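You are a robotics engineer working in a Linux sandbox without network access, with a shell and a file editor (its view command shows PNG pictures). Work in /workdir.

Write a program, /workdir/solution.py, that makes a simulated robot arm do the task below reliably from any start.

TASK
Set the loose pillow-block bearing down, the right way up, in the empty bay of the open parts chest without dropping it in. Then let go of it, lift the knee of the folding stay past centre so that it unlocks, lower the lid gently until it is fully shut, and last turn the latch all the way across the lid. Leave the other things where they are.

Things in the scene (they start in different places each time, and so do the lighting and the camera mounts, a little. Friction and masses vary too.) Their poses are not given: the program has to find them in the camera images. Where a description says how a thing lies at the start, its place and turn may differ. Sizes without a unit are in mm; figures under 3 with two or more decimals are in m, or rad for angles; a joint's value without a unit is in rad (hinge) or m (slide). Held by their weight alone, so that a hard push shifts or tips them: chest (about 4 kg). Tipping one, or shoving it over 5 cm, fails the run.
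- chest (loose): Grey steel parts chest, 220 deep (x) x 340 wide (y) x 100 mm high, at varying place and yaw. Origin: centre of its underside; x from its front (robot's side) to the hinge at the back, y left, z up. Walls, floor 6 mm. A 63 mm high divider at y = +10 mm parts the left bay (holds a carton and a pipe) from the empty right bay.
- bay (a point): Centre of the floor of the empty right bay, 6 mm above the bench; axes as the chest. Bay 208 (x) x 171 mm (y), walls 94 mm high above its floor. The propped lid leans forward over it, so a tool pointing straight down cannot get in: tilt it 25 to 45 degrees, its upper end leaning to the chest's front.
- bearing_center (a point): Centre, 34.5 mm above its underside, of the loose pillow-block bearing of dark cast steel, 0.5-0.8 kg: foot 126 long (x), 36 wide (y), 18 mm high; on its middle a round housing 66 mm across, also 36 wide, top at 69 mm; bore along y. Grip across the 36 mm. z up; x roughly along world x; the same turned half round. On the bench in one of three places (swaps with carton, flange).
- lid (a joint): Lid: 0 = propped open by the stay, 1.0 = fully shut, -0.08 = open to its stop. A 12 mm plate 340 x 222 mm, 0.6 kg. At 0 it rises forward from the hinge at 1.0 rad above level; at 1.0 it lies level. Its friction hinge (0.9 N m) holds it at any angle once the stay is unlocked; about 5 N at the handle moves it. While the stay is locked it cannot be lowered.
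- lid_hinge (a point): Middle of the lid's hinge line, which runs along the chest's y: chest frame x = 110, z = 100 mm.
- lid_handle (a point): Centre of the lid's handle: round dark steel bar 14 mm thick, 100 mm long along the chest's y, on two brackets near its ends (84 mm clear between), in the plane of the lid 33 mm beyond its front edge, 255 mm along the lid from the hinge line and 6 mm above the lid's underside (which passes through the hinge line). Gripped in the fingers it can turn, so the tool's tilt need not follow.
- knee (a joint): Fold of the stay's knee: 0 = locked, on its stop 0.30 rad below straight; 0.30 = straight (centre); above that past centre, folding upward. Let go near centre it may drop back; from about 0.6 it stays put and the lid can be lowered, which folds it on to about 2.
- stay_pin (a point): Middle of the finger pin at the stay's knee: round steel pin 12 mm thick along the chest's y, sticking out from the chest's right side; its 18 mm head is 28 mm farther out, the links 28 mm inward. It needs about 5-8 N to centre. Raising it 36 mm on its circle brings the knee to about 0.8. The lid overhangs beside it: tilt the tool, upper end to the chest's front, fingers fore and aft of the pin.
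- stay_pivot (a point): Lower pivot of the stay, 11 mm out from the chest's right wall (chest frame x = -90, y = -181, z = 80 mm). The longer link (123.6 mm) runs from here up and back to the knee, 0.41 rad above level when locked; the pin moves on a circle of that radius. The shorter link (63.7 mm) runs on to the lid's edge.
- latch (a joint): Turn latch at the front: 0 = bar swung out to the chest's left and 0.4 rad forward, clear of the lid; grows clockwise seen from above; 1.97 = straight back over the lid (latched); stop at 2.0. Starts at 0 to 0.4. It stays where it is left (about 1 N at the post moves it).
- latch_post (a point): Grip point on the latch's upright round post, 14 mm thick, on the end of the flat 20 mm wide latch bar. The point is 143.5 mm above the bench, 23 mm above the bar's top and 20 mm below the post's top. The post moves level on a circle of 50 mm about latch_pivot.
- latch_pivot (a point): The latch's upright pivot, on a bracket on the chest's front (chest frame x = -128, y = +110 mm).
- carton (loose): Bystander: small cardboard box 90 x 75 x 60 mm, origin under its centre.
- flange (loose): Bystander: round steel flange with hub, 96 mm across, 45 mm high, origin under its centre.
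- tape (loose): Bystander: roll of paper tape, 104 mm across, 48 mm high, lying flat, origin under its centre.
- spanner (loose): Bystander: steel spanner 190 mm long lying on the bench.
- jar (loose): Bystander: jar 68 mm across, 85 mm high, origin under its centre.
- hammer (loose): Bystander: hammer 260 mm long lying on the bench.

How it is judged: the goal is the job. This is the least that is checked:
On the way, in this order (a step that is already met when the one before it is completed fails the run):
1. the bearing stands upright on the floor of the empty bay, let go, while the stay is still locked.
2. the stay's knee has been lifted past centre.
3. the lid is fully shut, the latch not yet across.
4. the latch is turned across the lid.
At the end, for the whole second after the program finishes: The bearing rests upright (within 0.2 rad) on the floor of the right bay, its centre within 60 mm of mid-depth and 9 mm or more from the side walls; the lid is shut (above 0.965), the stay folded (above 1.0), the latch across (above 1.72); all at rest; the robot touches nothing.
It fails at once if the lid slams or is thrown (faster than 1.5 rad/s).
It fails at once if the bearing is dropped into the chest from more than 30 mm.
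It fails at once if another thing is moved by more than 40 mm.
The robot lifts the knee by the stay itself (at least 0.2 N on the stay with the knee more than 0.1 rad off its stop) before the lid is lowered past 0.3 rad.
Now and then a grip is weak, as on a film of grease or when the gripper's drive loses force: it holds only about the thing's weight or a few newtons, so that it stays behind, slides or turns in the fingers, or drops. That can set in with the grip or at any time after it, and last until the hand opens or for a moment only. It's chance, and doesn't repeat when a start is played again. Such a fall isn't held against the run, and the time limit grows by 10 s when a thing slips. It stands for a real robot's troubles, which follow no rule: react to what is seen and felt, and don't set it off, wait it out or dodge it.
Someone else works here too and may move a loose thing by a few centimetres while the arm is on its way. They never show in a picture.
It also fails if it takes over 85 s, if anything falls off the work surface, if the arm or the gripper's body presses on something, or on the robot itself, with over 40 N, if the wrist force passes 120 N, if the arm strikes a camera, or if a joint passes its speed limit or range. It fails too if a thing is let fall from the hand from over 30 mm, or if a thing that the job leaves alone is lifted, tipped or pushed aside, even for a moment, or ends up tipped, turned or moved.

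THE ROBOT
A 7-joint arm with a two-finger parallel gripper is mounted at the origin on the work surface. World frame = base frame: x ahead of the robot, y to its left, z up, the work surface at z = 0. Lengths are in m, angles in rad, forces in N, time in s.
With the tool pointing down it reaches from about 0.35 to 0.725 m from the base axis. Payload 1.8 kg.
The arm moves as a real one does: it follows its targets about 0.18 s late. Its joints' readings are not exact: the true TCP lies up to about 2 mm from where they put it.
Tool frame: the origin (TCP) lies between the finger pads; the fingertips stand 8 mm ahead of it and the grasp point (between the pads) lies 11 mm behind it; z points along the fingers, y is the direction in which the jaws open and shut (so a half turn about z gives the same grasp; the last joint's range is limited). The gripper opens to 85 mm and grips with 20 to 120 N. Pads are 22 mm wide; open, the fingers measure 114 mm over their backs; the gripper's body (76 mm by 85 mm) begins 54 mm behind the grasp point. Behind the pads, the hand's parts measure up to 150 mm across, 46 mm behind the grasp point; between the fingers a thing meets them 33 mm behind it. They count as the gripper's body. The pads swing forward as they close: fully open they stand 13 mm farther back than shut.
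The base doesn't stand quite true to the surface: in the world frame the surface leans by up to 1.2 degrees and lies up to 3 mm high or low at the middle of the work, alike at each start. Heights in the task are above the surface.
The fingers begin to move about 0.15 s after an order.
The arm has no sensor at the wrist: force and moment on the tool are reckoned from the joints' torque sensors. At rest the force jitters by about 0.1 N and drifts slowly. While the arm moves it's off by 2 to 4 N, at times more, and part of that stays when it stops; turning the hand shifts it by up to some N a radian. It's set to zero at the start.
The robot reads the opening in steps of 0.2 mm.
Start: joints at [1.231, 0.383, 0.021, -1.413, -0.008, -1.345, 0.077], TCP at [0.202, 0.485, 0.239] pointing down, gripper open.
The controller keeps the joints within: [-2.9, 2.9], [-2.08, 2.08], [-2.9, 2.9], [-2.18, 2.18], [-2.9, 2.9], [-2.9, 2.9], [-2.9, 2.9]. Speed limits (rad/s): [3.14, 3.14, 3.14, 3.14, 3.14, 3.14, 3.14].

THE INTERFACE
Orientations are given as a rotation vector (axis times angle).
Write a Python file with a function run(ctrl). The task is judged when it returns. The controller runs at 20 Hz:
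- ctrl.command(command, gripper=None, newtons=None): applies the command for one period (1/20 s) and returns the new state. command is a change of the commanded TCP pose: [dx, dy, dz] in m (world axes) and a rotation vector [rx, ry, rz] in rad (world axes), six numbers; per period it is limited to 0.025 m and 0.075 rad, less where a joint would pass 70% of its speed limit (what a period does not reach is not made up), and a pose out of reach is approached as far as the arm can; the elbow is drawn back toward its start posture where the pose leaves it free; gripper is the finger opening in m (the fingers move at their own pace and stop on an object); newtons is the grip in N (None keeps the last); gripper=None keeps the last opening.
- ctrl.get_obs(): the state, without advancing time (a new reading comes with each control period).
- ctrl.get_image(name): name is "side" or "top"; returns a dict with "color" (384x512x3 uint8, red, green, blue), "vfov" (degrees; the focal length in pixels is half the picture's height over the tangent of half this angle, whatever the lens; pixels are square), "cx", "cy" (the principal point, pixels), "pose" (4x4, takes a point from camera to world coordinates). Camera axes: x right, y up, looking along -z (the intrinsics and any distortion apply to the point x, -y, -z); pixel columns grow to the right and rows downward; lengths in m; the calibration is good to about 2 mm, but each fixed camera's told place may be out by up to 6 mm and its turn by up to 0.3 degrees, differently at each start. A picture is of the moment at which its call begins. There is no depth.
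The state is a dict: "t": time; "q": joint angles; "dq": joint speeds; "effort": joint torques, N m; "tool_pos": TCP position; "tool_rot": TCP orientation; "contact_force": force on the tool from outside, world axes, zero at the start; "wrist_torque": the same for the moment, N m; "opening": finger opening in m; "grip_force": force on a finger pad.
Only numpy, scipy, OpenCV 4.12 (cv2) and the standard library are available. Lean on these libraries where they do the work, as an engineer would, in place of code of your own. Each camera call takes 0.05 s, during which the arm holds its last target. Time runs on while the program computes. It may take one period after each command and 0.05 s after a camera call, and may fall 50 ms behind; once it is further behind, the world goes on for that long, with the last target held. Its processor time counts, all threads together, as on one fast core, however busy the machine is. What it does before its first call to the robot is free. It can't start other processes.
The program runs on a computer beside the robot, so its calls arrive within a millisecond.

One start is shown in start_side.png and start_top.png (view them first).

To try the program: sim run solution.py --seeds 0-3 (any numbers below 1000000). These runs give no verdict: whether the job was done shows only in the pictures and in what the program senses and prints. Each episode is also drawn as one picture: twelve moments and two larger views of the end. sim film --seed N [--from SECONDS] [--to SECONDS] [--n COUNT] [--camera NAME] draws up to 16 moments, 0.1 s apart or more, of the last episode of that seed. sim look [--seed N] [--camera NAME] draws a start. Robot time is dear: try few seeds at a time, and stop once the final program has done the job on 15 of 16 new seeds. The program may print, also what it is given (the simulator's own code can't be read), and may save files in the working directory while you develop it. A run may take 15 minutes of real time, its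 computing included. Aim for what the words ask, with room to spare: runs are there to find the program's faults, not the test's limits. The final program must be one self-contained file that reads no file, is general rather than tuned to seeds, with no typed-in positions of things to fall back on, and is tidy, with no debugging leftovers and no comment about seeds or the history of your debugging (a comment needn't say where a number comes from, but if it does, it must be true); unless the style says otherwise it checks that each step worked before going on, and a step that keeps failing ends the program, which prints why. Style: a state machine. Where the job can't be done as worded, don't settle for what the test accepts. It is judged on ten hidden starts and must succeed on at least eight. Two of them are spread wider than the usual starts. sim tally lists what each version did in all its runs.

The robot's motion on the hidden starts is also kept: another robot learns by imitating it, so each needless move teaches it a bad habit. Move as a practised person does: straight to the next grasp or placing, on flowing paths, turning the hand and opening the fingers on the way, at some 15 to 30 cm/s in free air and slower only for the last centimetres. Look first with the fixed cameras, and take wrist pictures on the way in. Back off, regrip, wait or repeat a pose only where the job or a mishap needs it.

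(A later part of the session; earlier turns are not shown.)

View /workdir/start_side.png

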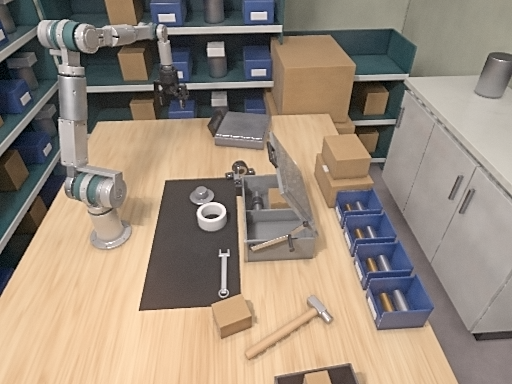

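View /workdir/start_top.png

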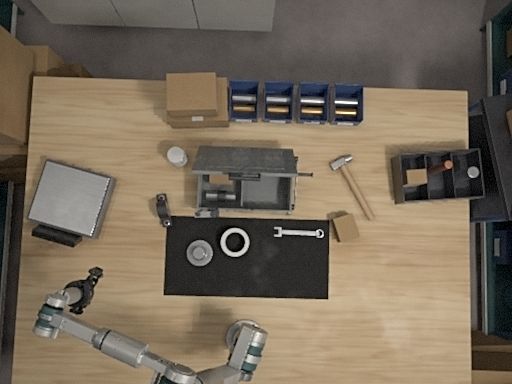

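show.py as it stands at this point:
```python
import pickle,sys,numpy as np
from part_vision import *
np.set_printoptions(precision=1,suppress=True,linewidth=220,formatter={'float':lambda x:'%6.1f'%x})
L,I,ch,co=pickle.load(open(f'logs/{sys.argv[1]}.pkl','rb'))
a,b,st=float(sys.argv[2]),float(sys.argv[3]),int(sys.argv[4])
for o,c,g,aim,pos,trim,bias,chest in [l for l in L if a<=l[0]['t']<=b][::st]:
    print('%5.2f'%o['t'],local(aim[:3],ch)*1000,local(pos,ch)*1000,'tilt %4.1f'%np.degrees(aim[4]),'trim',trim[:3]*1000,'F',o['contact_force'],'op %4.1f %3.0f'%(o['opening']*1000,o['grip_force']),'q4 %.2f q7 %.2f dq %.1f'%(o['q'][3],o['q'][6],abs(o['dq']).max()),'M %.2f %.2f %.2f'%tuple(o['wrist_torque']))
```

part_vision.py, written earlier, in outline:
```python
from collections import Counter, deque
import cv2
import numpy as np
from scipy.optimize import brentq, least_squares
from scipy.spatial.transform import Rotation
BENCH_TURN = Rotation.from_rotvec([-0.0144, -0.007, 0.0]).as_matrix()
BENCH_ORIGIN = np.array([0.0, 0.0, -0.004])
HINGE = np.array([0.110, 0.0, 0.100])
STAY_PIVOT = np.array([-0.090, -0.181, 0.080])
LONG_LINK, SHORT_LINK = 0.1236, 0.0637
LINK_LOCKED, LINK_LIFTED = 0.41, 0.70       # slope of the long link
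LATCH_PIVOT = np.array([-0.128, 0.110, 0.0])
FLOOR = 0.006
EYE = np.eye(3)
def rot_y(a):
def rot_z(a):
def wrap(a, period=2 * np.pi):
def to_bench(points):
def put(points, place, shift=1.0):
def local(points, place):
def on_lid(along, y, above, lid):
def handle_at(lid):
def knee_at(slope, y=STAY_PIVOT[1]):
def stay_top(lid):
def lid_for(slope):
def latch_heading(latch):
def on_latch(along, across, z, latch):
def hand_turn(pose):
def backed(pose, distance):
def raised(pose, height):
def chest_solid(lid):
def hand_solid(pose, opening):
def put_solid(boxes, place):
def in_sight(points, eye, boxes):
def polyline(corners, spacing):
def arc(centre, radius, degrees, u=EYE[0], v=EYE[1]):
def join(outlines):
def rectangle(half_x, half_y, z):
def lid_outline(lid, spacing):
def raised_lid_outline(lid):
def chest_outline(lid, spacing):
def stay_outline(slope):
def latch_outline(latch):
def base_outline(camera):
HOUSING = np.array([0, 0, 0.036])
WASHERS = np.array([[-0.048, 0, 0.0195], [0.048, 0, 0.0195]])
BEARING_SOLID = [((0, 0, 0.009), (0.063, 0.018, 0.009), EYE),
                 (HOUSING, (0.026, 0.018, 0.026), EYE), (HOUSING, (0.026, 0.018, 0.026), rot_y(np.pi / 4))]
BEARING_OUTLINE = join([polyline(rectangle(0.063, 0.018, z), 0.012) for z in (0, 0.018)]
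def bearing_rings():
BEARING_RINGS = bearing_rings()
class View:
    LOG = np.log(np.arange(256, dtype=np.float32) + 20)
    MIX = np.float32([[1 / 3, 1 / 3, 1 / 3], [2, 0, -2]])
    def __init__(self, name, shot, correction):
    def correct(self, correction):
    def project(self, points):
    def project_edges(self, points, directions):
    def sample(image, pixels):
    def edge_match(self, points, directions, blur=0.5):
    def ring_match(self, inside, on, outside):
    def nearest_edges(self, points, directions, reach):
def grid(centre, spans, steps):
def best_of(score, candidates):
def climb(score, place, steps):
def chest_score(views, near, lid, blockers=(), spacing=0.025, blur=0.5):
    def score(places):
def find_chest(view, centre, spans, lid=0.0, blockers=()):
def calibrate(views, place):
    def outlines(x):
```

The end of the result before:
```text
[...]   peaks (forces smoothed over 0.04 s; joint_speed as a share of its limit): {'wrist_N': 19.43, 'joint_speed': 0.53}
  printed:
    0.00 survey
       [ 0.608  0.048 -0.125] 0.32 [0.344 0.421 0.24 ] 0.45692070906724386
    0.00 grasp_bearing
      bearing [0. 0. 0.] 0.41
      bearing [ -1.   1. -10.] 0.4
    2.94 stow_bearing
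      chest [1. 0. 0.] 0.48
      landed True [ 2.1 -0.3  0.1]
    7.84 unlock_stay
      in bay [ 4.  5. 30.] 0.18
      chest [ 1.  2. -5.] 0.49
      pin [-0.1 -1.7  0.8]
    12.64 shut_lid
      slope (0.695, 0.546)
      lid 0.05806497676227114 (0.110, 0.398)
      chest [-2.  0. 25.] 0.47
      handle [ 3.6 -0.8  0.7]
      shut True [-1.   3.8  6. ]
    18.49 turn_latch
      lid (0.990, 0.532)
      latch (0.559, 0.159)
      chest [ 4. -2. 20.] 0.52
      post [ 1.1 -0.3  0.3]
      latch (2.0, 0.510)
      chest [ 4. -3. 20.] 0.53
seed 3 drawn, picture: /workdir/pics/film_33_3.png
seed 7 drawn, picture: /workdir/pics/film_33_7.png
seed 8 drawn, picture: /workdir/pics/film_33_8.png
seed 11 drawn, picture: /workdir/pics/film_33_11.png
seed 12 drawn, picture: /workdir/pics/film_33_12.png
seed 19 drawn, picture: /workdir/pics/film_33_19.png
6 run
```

```bash
cd /workdir; python3 show.py 7 3.9 5.7 2; echo; python3 show.py 7 7.6 9.6 2; echo; python3 show.py 7 18 20.2 2;echo; python3 show.py 8 0.4 11.4 5 | cut -c1-170; cat > pics.py <<'E'
import pickle,sys,numpy as np,cv2
from part_vision import *
def crop(log,k,pt,r=45,sc=4):
    L,I,ch,co=log;t,n,i,pose,op=I[k];v=View(n,i,co[n]);u=v.project(put(pt,ch))[0].astype(int)
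    im=cv2.getRectSubPix(np.ascontiguousarray((255*(i['color'][...,::-1]/255)**.8).astype(np.uint8)),(2*r,2*r),(float(u[0]),float(u[1])))
    im=cv2.resize(im,None,fx=sc,fy=sc,interpolation=cv2.INTER_CUBIC);cv2.putText(im,'%.1f'%t,(3,15),0,.5,(0,0,255));return im
if __name__=='__main__':
    logs=[pickle.load(open(f'logs/{s}.pkl','rb')) for s in (3,7,11,12,19)]
    cv2.imwrite('z1.png',np.vstack([np.hstack([crop(l,k,pt) for l in logs]) for k,pt in ((7,(-.05,0,.17)),(9,(0,-.07,.06)),(11,(0,-.15,.17)),(13,(-.08,.05,.12)))]))
E
python3 pics.py
```

View /workdir/z1.png

```text
 3.91 [-137.6 -245.9  151.0] [-151.1 -195.6  182.6] tilt 30.0 trim [   1.5   -8.1   -1.0] F [  -2.4   -2.3    2.3] op 56.0   0 q4 -2.03 q7 -0.11 dq 1.1 M -0.05 0.28 -0.09
 4.06 [-135.4 -263.3  132.9] [-148.8 -211.8  170.3] tilt 30.0 trim [   1.7  -10.0   -1.1] F [  -1.2   -2.2    0.2] op 56.0   0 q4 -1.97 q7 -0.29 dq 1.0 M -0.16 0.35 -0.04
 4.21 [-128.8 -265.9  114.8] [-146.8 -242.1  146.8] tilt 30.0 trim [   1.9  -10.8   -1.2] F [  -3.6   -2.8    1.7] op 56.0   0 q4 -1.92 q7 -0.42 dq 0.7 M -0.23 0.46 -0.07
 4.31 [-122.8 -262.6  102.7] [-144.5 -252.1  134.3] tilt 30.0 trim [   2.1  -11.0   -1.3] F [  -1.8   -3.6    2.6] op 56.0   0 q4 -1.89 q7 -0.48 dq 0.4 M -0.17 0.25 -0.13
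 4.41 [-116.8 -259.0   90.5] [-140.3 -255.6  120.2] tilt 30.0 trim [   2.3  -11.2   -1.3] F [  -1.9   -2.0    1.5] op 56.0   0 q4 -1.89 q7 -0.49 dq 0.3 M -0.12 0.32 -0.02
 4.56 [-108.5 -254.0   73.7] [-134.8 -254.5  107.5] tilt 30.0 trim [   2.5  -11.4   -1.3] F [  -1.7   -2.7    1.7] op 56.0   0 q4 -1.89 q7 -0.46 dq 0.3 M -0.12 0.26 -0.05
 4.71 [-102.8 -250.6   62.2] [-121.2 -249.6   88.4] tilt 30.0 trim [   2.6  -11.6   -1.4] F [  -1.3   -0.9    2.7] op 56.0   0 q4 -1.90 q7 -0.43 dq 0.3 M -0.02 0.23 -0.00
 4.81 [-100.1 -249.0   56.7] [-115.1 -246.1   80.4] tilt 30.0 trim [   2.8  -11.7   -1.5] F [  -1.6   -3.0    3.8] op 56.0   1 q4 -1.91 q7 -0.40 dq 0.4 M -0.16 0.10 -0.15
 4.91 [ -98.3 -247.9   53.2] [-110.4 -243.3   72.6] tilt 30.0 trim [   2.9  -11.9   -1.6] F [  -1.4   -4.0    3.2] op 56.0   1 q4 -1.91 q7 -0.38 dq 0.2 M -0.36 0.16 -0.25
 5.01 [ -97.7 -247.6   52.1] [-107.0 -241.3   66.9] tilt 30.0 trim [   3.0  -12.1   -1.8] F [  -1.5   -4.1    3.9] op 56.0   1 q4 -1.92 q7 -0.36 dq 0.2 M -0.29 0.09 -0.25
 5.11 [ -97.7 -247.6   52.0] [-104.8 -240.1   63.2] tilt 30.0 trim [   3.1  -12.2   -2.0] F [  -1.4   -4.0    4.0] op 56.0   1 q4 -1.92 q7 -0.35 dq 0.1 M -0.28 0.09 -0.23
 5.21 [ -97.7 -247.6   52.0] [-103.7 -239.5   61.3] tilt 30.0 trim [   3.1  -12.3   -2.1] F [  -1.4   -3.6    4.3] op 56.0   1 q4 -1.92 q7 -0.35 dq 0.0 M -0.23 0.03 -0.19
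 5.31 [ -97.7 -247.6   52.0] [-103.4 -239.3   60.1] tilt 30.0 trim [   3.1  -12.3   -2.1] F [  -0.8   -5.3    4.2] op 50.1   1 q4 -1.92 q7 -0.35 dq 0.1 M -0.44 -0.05 -0.24
 5.41 [ -97.7 -247.6   52.0] [-102.4 -240.6   59.8] tilt 30.0 trim [   3.1  -12.3   -2.1] F [ -12.7   -5.0   21.3] op 35.5  33 q4 -1.92 q7 -0.35 dq 0.3 M -0.16 -0.17 -0.15
 5.51 [ -97.7 -247.6   52.0] [-103.1 -236.0   59.9] tilt 30.0 trim [   3.1  -12.3   -2.1] F [  -0.9   -2.4    4.2] op 34.7  82 q4 -1.92 q7 -0.35 dq 0.0 M -0.32 0.17 -0.06
 5.66 [ -97.7 -247.6   53.0] [-103.1 -236.1   59.9] tilt 30.0 trim [   3.1  -12.3   -2.1] F [  -1.0   -1.8    3.9] op 34.7  82 q4 -1.92 q7 -0.34 dq 0.1 M -0.25 0.18 -0.06

 7.61 [ -28.0  -76.7  169.4] [ -49.8 -107.7  192.4] tilt 30.0 trim [   4.9  -17.8   -5.0] F [  -1.6   -3.0   -3.2] op 34.7  81 q4 -1.98 q7 0.81 dq 0.9 M -0.10 0.70 -0.29
 7.71 [ -22.7  -72.3  157.2] [ -41.4  -87.4  186.7] tilt 30.0 trim [   4.9  -17.9   -5.2] F [  -1.8   -2.3   -2.4] op 34.7  81 q4 -1.98 q7 0.90 dq 0.6 M -0.03 0.64 -0.22
 7.81 [ -18.3  -72.0  143.2] [ -34.0  -70.8  178.9] tilt 30.0 trim [   5.0  -18.5   -5.4] F [  -1.3   -1.5   -2.7] op 34.7  81 q4 -1.99 q7 0.98 dq 0.6 M 0.06 0.61 -0.16
 7.91 [ -14.0  -72.0  129.0] [ -28.2  -66.0  167.4] tilt 30.0 trim [   5.0  -18.7   -5.5] F [  -2.6   -2.5   -3.7] op 34.7  81 q4 -1.99 q7 1.03 dq 0.6 M -0.06 0.81 -0.19
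 8.01 [  -9.7  -72.0  114.8] [ -23.5  -64.7  153.8] tilt 30.0 trim [   5.1  -18.9   -5.7] F [  -2.3   -3.2   -3.6] op 34.7  81 q4 -2.00 q7 1.08 dq 0.6 M -0.13 0.79 -0.27
 8.11 [  -5.4  -72.0  100.8] [ -18.9  -64.9  139.8] tilt 30.0 trim [   5.2  -19.0   -5.8] F [  -2.7   -2.8   -4.3] op 34.7  81 q4 -2.01 q7 1.12 dq 0.6 M -0.11 0.87 -0.21
 8.21 [  -2.0  -72.0   88.1] [ -14.5  -65.5  125.5] tilt 30.0 trim [   5.2  -19.2   -5.9] F [  -2.8   -4.1   -4.6] op 34.7  81 q4 -2.01 q7 1.16 dq 0.6 M -0.22 0.90 -0.35
 8.31 [  -0.3  -72.0   78.4] [ -10.4  -66.5  111.4] tilt 30.0 trim [   5.3  -19.3   -6.1] F [  -2.2   -4.6   -3.7] op 34.7  81 q4 -2.02 q7 1.19 dq 0.5 M -0.20 0.77 -0.39
 8.41 [   0.0  -72.0   71.4] [  -7.3  -67.3   98.5] tilt 30.0 trim [   5.3  -19.3   -6.1] F [  -1.9   -2.8   -3.7] op 34.7  81 q4 -2.02 q7 1.22 dq 0.4 M -0.11 0.72 -0.28
 8.51 [   0.0  -72.0   66.3] [  -5.4  -67.8   87.9] tilt 30.0 trim [   5.3  -19.3   -6.1] F [  -1.8   -3.5   -3.5] op 34.7  81 q4 -2.02 q7 1.24 dq 0.3 M -0.13 0.71 -0.32
 8.61 [   0.0  -72.0   63.0] [  -4.9  -69.2   78.7] tilt 30.0 trim [   5.3  -19.3   -6.1] F [  -1.9   -4.0   -3.8] op 34.7  81 q4 -2.03 q7 1.26 dq 0.4 M -0.13 0.74 -0.38
 8.71 [   0.0  -72.0   60.5] [  -4.3  -70.3   72.7] tilt 30.0 trim [   5.3  -19.3   -6.1] F [  -1.7   -3.4   -3.6] op 34.7  81 q4 -2.03 q7 1.27 dq 0.3 M -0.13 0.70 -0.31
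 8.81 [   0.0  -72.0   58.0] [  -3.4  -71.2   68.8] tilt 30.0 trim [   5.3  -19.3   -6.1] F [  -1.7   -2.9   -4.5] op 34.7  81 q4 -2.03 q7 1.27 dq 0.2 M -0.11 0.84 -0.26
 8.91 [   0.0  -72.0   55.5] [  -2.7  -69.9   66.4] tilt 30.0 trim [   5.3  -19.3   -6.1] F [  -2.6   -3.2    1.8] op 34.7  82 q4 -2.03 q7 1.27 dq 0.2 M -0.31 0.94 -0.30
 9.01 [  -0.3  -68.9   66.3] [  -0.3  -68.9   66.3] tilt 30.0 trim [   5.3  -19.3   -6.1] F [  -5.1   -2.7    9.4] op 34.7  83 q4 -2.03 q7 1.28 dq 0.2 M -0.38 1.07 -0.24
 9.11 [  -0.3  -68.9   66.3] [   0.9  -68.0   66.7] tilt 30.0 trim [   5.3  -19.3   -6.1] F [   0.3   -2.7   -1.7] op 34.7  81 q4 -2.03 q7 1.27 dq 0.3 M -0.24 0.48 -0.18
 9.21 [  -0.3  -68.9   66.3] [  -3.6  -66.5   66.5] tilt 30.0 trim [   5.3  -19.3   -6.1] F [  -1.4   -2.7    1.1] op 48.0   0 q4 -2.03 q7 1.27 dq 0.2 M -0.15 0.38 -0.21
 9.31 [  -0.3  -68.9   66.4] [  -2.4  -65.0   70.3] tilt 30.0 trim [   5.3  -19.3   -6.1] F [  -3.0   -3.2   -0.4] op 56.0   0 q4 -2.03 q7 1.26 dq 0.1 M -0.18 0.53 -0.29
 9.41 [  -1.7  -68.9   68.7] [  -3.7  -64.9   69.6] tilt 30.0 trim [   5.4  -19.4   -6.1] F [  -2.5   -3.1    0.4] op 56.0   0 q4 -2.03 q7 1.26 dq 0.1 M -0.20 0.49 -0.26
 9.51 [  -5.7  -68.9   75.7] [  -4.1  -65.3   70.1] tilt 30.0 trim [   5.4  -19.5   -6.2] F [  -2.7   -2.6    0.2] op 56.0   0 q4 -2.03 q7 1.26 dq 0.1 M -0.13 0.47 -0.19

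18.01 [ -98.6    0.0  253.1] [ -78.2    1.1  277.0] tilt 27.8 trim [   7.5  -22.3   -9.1] F [  -1.6    1.7    7.5] op 13.0  27 q4 -1.95 q7 -0.58 dq 0.2 M 0.44 -0.25 0.04
18.11 [-105.8    0.0  242.6] [ -86.8    1.2  267.1] tilt 26.4 trim [   7.5  -22.3   -9.1] F [   0.5    1.5    3.4] op 13.0  27 q4 -1.97 q7 -0.58 dq 0.2 M 0.39 -0.37 0.06
18.21 [-112.5    0.0  231.8] [ -95.8    1.3  256.4] tilt 24.8 trim [   7.5  -22.3   -9.1] F [   2.2    1.1    1.9] op 13.0  26 q4 -1.99 q7 -0.58 dq 0.2 M 0.38 -0.50 0.11
18.31 [-118.6    0.0  220.6] [-102.9    1.4  247.2] tilt 23.1 trim [   7.5  -22.3   -9.1] F [   2.3    1.4    1.9] op 13.0  26 q4 -2.00 q7 -0.57 dq 0.2 M 0.37 -0.55 0.02
18.41 [-124.1    0.0  209.1] [-110.9    1.5  235.6] tilt 21.2 trim [   7.5  -22.3   -9.1] F [   0.0    2.0    4.1] op 13.0  26 q4 -2.01 q7 -0.57 dq 0.2 M 0.47 -0.32 0.08
18.51 [-129.1    0.0  197.4] [-117.8    1.5  223.9] tilt 19.2 trim [   7.5  -22.3   -9.1] F [  -0.9    3.7    3.1] op 13.0  26 q4 -2.02 q7 -0.57 dq 0.3 M 0.61 -0.20 0.11
18.61 [-133.5    0.0  185.5] [-123.4    1.5  212.4] tilt 17.0 trim [   7.5  -22.3   -9.1] F [  -0.6    2.0    3.2] op 13.0  26 q4 -2.03 q7 -0.56 dq 0.3 M 0.46 -0.27 0.11
18.71 [-137.3    0.0  173.3] [-128.5    1.5  200.6] tilt 14.6 trim [   7.5  -22.3   -9.1] F [  -0.7    3.3    4.0] op 13.0  26 q4 -2.03 q7 -0.56 dq 0.4 M 0.64 -0.29 0.08
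18.81 [-140.5    0.0  161.0] [-132.9    1.5  188.8] tilt 12.1 trim [   7.5  -22.3   -9.1] F [   1.4    4.4    4.6] op 13.0  26 q4 -2.03 q7 -0.56 dq 0.4 M 0.84 -0.36 0.05
18.91 [-143.0    0.0  148.8] [-137.2    1.5  176.0] tilt  9.4 trim [   7.5  -22.3   -9.1] F [   0.9    3.2    2.0] op 13.0  26 q4 -2.03 q7 -0.55 dq 0.4 M 0.76 -0.57 0.11
19.01 [-144.7    0.0  138.3] [-140.6    1.5  163.4] tilt  7.1 trim [   7.5  -22.3   -9.1] F [   1.9    3.8    1.0] op 13.0  26 q4 -2.02 q7 -0.55 dq 0.4 M 0.80 -0.60 0.07
19.11 [-145.7    0.1  130.4] [-143.1    1.5  151.6] tilt  5.2 trim [   7.5  -22.3   -9.1] F [   3.2    3.5    1.7] op 13.0  25 q4 -2.01 q7 -0.55 dq 0.3 M 0.76 -0.84 -0.05
19.21 [-146.1    0.1  124.2] [-144.6    1.6  141.3] tilt  3.7 trim [   7.5  -22.3   -9.1] F [   3.5    4.7    1.1] op 13.0  25 q4 -2.00 q7 -0.55 dq 0.3 M 0.86 -0.80 -0.10
19.31 [-146.3    0.1  119.0] [-145.5    1.6  133.0] tilt  2.5 trim [   7.5  -22.3   -9.1] F [   3.7    5.4    1.7] op 13.0  25 q4 -1.99 q7 -0.56 dq 0.2 M 1.01 -0.93 -0.17
19.41 [-146.4    0.3  115.2] [-145.9    1.6  126.2] tilt  1.5 trim [   7.5  -22.3   -9.1] F [   3.3    5.2    2.2] op 13.0  25 q4 -1.98 q7 -0.56 dq 0.2 M 1.03 -0.81 -0.17
19.51 [-146.4    0.4  112.4] [-146.1    1.6  120.7] tilt  0.8 trim [   7.5  -22.3   -9.1] F [   3.5    5.3    1.2] op 13.0  25 q4 -1.97 q7 -0.56 dq 0.1 M 0.93 -0.86 -0.19
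19.61 [-146.3    0.5  109.9] [-146.1    1.6  116.6] tilt  0.2 trim [   7.5  -22.3   -9.1] F [   1.5    5.2    4.6] op 13.0  25 q4 -1.96 q7 -0.56 dq 0.2 M 0.88 -0.57 -0.20
19.71 [-146.0    1.6  114.9] [-146.0    1.6  114.9] tilt  0.8 trim [   7.5  -22.3   -9.1] F [  -4.2    2.6   22.2] op 13.0  27 q4 -1.95 q7 -0.56 dq 0.2 M 0.38 0.39 -0.24
19.81 [-146.0    1.6  114.9] [-145.9    1.6  114.7] tilt  0.8 trim [   7.5  -22.3   -9.1] F [  -2.8    3.4   17.1] op 13.0  26 q4 -1.95 q7 -0.56 dq 0.0 M 0.51 0.19 -0.24
19.91 [-146.0    1.6  114.9] [-148.1    0.2  113.1] tilt  0.8 trim [   7.5  -22.3   -9.1] F [  -2.7    1.8    0.7] op 25.3   0 q4 -1.95 q7 -0.56 dq 0.1 M 0.20 0.24 -0.02
20.01 [-146.0    1.6  115.9] [-148.1   -3.5  113.0] tilt  0.8 trim [   7.5  -22.2   -9.1] F [  -1.2    0.1    0.2] op 25.9   0 q4 -1.95 q7 -0.56 dq 0.1 M 0.13 0.18 0.00
20.11 [-146.0    1.6  121.5] [-149.4   -2.4  113.2] tilt  0.8 trim [   7.6  -22.2   -9.1] F [  -0.6    0.8   -0.4] op 25.9   0 q4 -1.95 q7 -0.56 dq 0.1 M 0.09 0.07 -0.01

 0.43 [-371.4  430.1  257.4] [-375.6  432.0  259.2] tilt  0.4 trim [   0.0   -0.0   -0.0] F [   0.9    0.9   -0.2] op 85.4   0 q4 -1.41 q7 0.08 dq 0.1 M -0.01 0.04 -0.00
 0.68 [-332.0  412.5  239.8] [-370.3  431.6  257.4] tilt  4.5 trim [   0.1   -0.1   -0.1] F [  -1.3    1.5   -1.1] op 59.0   0 q4 -1.43 q7 0.16 dq 0.6 M 0.08 0.06 -0.07
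 0.93 [-283.7  391.0  218.3] [-329.7  412.9  238.4] tilt  9.5 trim [   0.2   -0.3   -0.1] F [  -2.4    3.5   -1.6] op 56.0   0 q4 -1.51 q7 0.34 dq 0.8 M 0.10 0.02 -0.32
 1.18 [-235.4  369.4  196.7] [-279.6  391.1  219.5] tilt 14.5 trim [   0.3   -0.4   -0.2] F [  -2.4    4.4   -2.2] op 56.0   0 q4 -1.58 q7 0.56 dq 0.9 M 0.10 0.01 -0.35
 1.43 [-187.1  347.9  175.2] [-231.9  370.0  197.2] tilt 19.5 trim [   0.3   -0.6   -0.4] F [  -3.6    5.4   -1.6] op 56.0   0 q4 -1.64 q7 0.79 dq 0.9 M 0.14 0.16 -0.33
 1.68 [-138.8  326.3  153.6] [-183.4  348.8  174.8] tilt 24.5 trim [   0.4   -0.7   -0.5] F [  -3.5    7.4   -1.0] op 56.0   0 q4 -1.68 q7 1.02 dq 0.9 M 0.28 0.29 -0.38
 1.93 [ -93.1  306.3  131.3] [-134.8  327.4  152.5] tilt 29.1 trim [   0.4   -0.9   -0.6] F [  -3.3    8.6   -2.9] op 56.0   0 q4 -1.70 q7 1.26 dq 0.9 M 0.23 0.26 -0.25
 2.28 [ -63.5  297.3   90.5] [ -84.4  307.9  120.0] tilt 30.0 trim [   0.5   -1.1   -0.6] F [  -1.5    9.4   -3.9] op 56.0   0 q4 -1.71 q7 1.43 dq 0.3 M 0.24 0.25 -0.30
 2.63 [ -46.0  293.0   59.3] [ -56.6  296.7   80.3] tilt 30.0 trim [   0.5   -1.3   -0.7] F [  -0.0    8.8   -3.1] op 56.0   0 q4 -1.72 q7 1.45 dq 0.2 M 0.31 0.18 -0.08
 2.88 [ -41.9  292.0   52.1] [ -45.5  294.7   59.4] tilt 30.0 trim [   0.4   -1.4   -0.7] F [  -1.7    9.2   -1.8] op 56.0   1 q4 -1.72 q7 1.45 dq 0.1 M 0.41 0.15 -0.10
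 3.13 [ -41.9  292.0   52.0] [ -42.5  293.4   52.7] tilt 30.0 trim [   0.4   -1.4   -0.7] F [  -1.9   10.9   -1.0] op 56.0   1 q4 -1.72 q7 1.46 dq 0.0 M 0.57 0.17 -0.03
 3.38 [ -41.9  292.1   52.0] [ -40.4  290.6   52.5] tilt 30.0 trim [   0.4   -1.4   -0.7] F [  -5.0   10.9    5.2] op 35.0  84 q4 -1.72 q7 1.46 dq 0.0 M 0.40 0.08 -0.19
 3.63 [ -41.9  292.1   63.5] [ -40.4  290.6   52.5] tilt 30.0 trim [   0.4   -1.3   -0.7] F [   0.6   11.1   -1.7] op 35.0  83 q4 -1.72 q7 1.47 dq 0.0 M 0.70 -0.26 0.01
 3.88 [ -41.9  292.1   97.5] [ -45.1  283.8   60.4] tilt 30.0 trim [   0.5   -1.1   -0.5] F [  -2.2    7.7  -10.9] op 35.0  82 q4 -1.72 q7 1.45 dq 0.3 M 0.37 0.84 -0.32
 4.13 [ -48.5  280.8  136.1] [ -42.7  287.2   99.5] tilt 30.0 trim [   0.6   -0.8   -0.3] F [  -1.3    9.9  -11.9] op 35.0  82 q4 -1.70 q7 1.42 dq 0.3 M 0.45 0.71 -0.20
 4.38 [ -67.9  247.6  181.6] [ -49.7  275.4  143.2] tilt 30.0 trim [   0.6   -0.7   -0.3] F [  -1.7    9.4  -10.6] op 35.0  82 q4 -1.75 q7 1.35 dq 0.6 M 0.43 0.86 -0.31
 4.63 [ -86.1  211.4  223.5] [ -69.6  243.7  188.5] tilt 30.0 trim [   0.6   -0.6   -0.4] F [  -2.0    8.4  -10.1] op 35.0  82 q4 -1.83 q7 1.24 dq 0.7 M 0.28 0.82 -0.30
 4.88 [ -88.3  158.1  232.0] [ -85.7  205.8  225.7] tilt 30.0 trim [   0.6   -0.6   -0.5] F [  -1.7    8.9   -8.8] op 35.0  82 q4 -1.91 q7 1.14 dq 0.5 M 0.31 0.73 -0.33
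 5.13 [ -86.3  100.4  232.0] [ -87.8  151.2  233.4] tilt 30.0 trim [   0.6   -0.6   -0.6] F [  -1.3    8.1   -9.6] op 35.0  82 q4 -2.00 q7 1.07 dq 0.3 M 0.28 0.82 -0.36
 5.38 [ -77.8   45.0  224.8] [ -84.8   91.7  233.3] tilt 30.0 trim [   0.6   -0.5   -0.7] F [  -3.7    7.5   -9.5] op 35.0  82 q4 -2.06 q7 0.96 dq 0.6 M 0.23 0.90 -0.25
 5.63 [ -56.5   -6.0  203.5] [ -73.6   37.2  223.7] tilt 30.0 trim [   0.5   -0.3   -0.8] F [  -2.3    8.1   -9.0] op 35.0  82 q4 -2.09 q7 0.75 dq 1.1 M 0.29 0.86 -0.32
 5.98 [ -27.9  -67.7  170.3] [ -49.9  -25.7  198.0] tilt 30.0 trim [   0.5   -0.2   -0.9] F [  -2.7    7.7   -8.9] op 35.0  82 q4 -2.10 q7 0.36 dq 1.2 M 0.34 0.96 -0.30
 6.23 [ -16.2  -72.0  136.1] [ -33.1  -60.1  171.8] tilt 30.0 trim [   0.8   -0.5   -1.1] F [  -1.9    6.7   -9.7] op 35.0  82 q4 -2.10 q7 0.12 dq 0.6 M 0.18 0.82 -0.31
 6.48 [  -5.4  -72.0  100.8] [ -18.1  -64.3  139.6] tilt 30.0 trim [   0.9   -0.9   -1.5] F [  -1.3    6.2   -8.8] op 35.0  82 q4 -2.11 q7 0.03 dq 0.4 M 0.26 0.86 -0.31
 6.73 [  -0.1  -72.0   74.7] [  -7.1  -64.5  104.9] tilt 30.0 trim [   0.9   -1.2   -1.8] F [  -1.8    6.7   -9.6] op 35.0  82 q4 -2.13 q7 -0.03 dq 0.3 M 0.27 0.86 -0.29
 6.98 [  -0.0  -72.0   63.0] [  -2.9  -63.8   79.2] tilt 30.0 trim [   0.9   -1.2   -1.8] F [  -1.4    7.5  -10.1] op 35.0  82 q4 -2.15 q7 -0.05 dq 0.2 M 0.27 0.87 -0.35
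 7.23 [  -0.0  -72.0   56.8] [  -3.1  -63.2   66.2] tilt 30.0 trim [   0.9   -1.2   -1.8] F [  -1.9    7.1   -9.6] op 35.0  82 q4 -2.15 q7 -0.07 dq 0.1 M 0.26 0.86 -0.29
 7.48 [  -0.0  -72.0   51.1] [  -3.2  -63.0   59.1] tilt 30.0 trim [   0.9   -1.2   -1.8] F [  -3.5    7.4   -5.2] op 35.0  82 q4 -2.16 q7 -0.08 dq 0.1 M 0.28 0.76 -0.27
 7.73 [  -1.6  -63.2   58.2] [  -2.8  -61.1   58.3] tilt 30.0 trim [   0.9   -1.2   -1.8] F [  -2.4    7.5   -2.6] op 41.0   0 q4 -2.16 q7 -0.09 dq 0.3 M 0.22 0.31 -0.26
 7.98 [  -3.2  -63.2   61.0] [  -5.5  -53.0   59.6] tilt 30.0 trim [   1.0   -1.7   -1.8] F [  -1.9    7.5   -2.6] op 56.0   0 q4 -2.15 q7 -0.08 dq 0.0 M 0.21 0.30 -0.26
 8.23 [ -18.4  -63.2   87.4] [  -8.5  -56.2   67.1] tilt 30.0 trim [   1.1   -2.1   -1.9] F [  -1.5    6.8   -4.5] op 56.0   0 q4 -2.15 q7 -0.08 dq 0.3 M 0.06 0.18 -0.26
 8.48 [ -40.1  -65.3  169.3] [ -24.0  -55.6   99.2] tilt 30.0 trim [   1.2   -2.4   -2.1] F [  -3.2    8.2   -5.1] op 56.0   0 q4 -2.15 q7 -0.05 dq 1.1 M 0.17 0.34 -0.29
 8.83 [ -67.6  -81.8  228.0] [ -50.4  -53.7  193.3] tilt 30.6 trim [   1.3   -3.5   -2.4] F [  -2.7    7.7   -2.4] op 56.0   0 q4 -2.09 q7 0.07 dq 0.8 M 0.23 0.24 -0.41
 9.08 [ -63.8 -111.6  234.7] [ -68.3  -76.7  229.6] tilt 32.5 trim [   1.4   -4.4   -2.5] F [  -1.4    5.5   -3.1] op 36.0   0 q4 -2.09 q7 -0.16 dq 1.6 M 0.22 0.17 -0.33
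 9.33 [ -59.0 -142.1  237.3] [ -67.3 -108.3  236.0] tilt 34.4 trim [   1.5   -4.8   -2.5] F [  -3.6    5.1   -3.8] op 36.0   0 q4 -2.08 q7 -0.59 dq 1.9 M 0.32 0.25 -0.34
 9.58 [ -54.3 -172.6  236.2] [ -63.5 -143.5  238.9] tilt 36.3 trim [   1.7   -5.0   -2.6] F [  -1.3    4.3   -3.7] op 36.0   0 q4 -2.06 q7 -1.10 dq 2.1 M 0.37 0.19 -0.32
 9.83 [ -44.8 -198.8  224.3] [ -58.6 -170.2  237.7] tilt 37.8 trim [   1.9   -5.2   -2.7] F [  -0.8    3.0   -1.3] op 36.0   0 q4 -2.04 q7 -1.65 dq 2.1 M 0.25 0.34 -0.17
10.08 [ -16.8 -208.4  182.8] [ -45.5 -190.7  221.9] tilt 38.0 trim [   2.1   -5.6   -2.8] F [  -2.9    1.0    0.2] op 36.0   0 q4 -2.03 q7 -2.18 dq 2.0 M 0.12 0.52 -0.22
10.33 [   7.3 -211.0  149.8] [ -18.5 -200.6  183.4] tilt 38.0 trim [   2.2   -6.1   -3.0] F [   0.2   -0.1   -1.7] op 36.0   0 q4 -2.02 q7 -2.56 dq 1.0 M 0.17 0.35 0.03
10.58 [  20.3 -211.0  133.2] [   4.2 -203.8  152.6] tilt 38.0 trim [   2.4   -6.5   -3.2] F [   0.1    1.1   -0.7] op 36.0   0 q4 -2.00 q7 -2.72 dq 0.4 M 0.14 0.40 -0.05
10.83 [  23.4 -211.0  129.3] [  16.9 -203.9  136.9] tilt 38.0 trim [   2.6   -6.9   -3.4] F [   1.0    0.0   -0.7] op 36.0   0 q4 -2.00 q7 -2.78 dq 0.1 M 0.11 0.36 0.07
11.08 [  23.4 -211.0  129.3] [  20.7 -203.8  132.1] tilt 38.0 trim [   2.6   -7.0   -3.5] F [   0.4   -0.0   -0.7] op 30.1   0 q4 -1.99 q7 -2.79 dq 0.0 M 0.11 0.38 0.02
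11.33 [  23.4 -211.0  129.3] [  20.9 -203.8  131.2] tilt 38.0 trim [   2.6   -7.0   -3.5] F [  -6.3    3.6    3.6] op 10.6  40 q4 -2.00 q7 -2.79 dq 0.0 M 0.34 0.82 0.31
```

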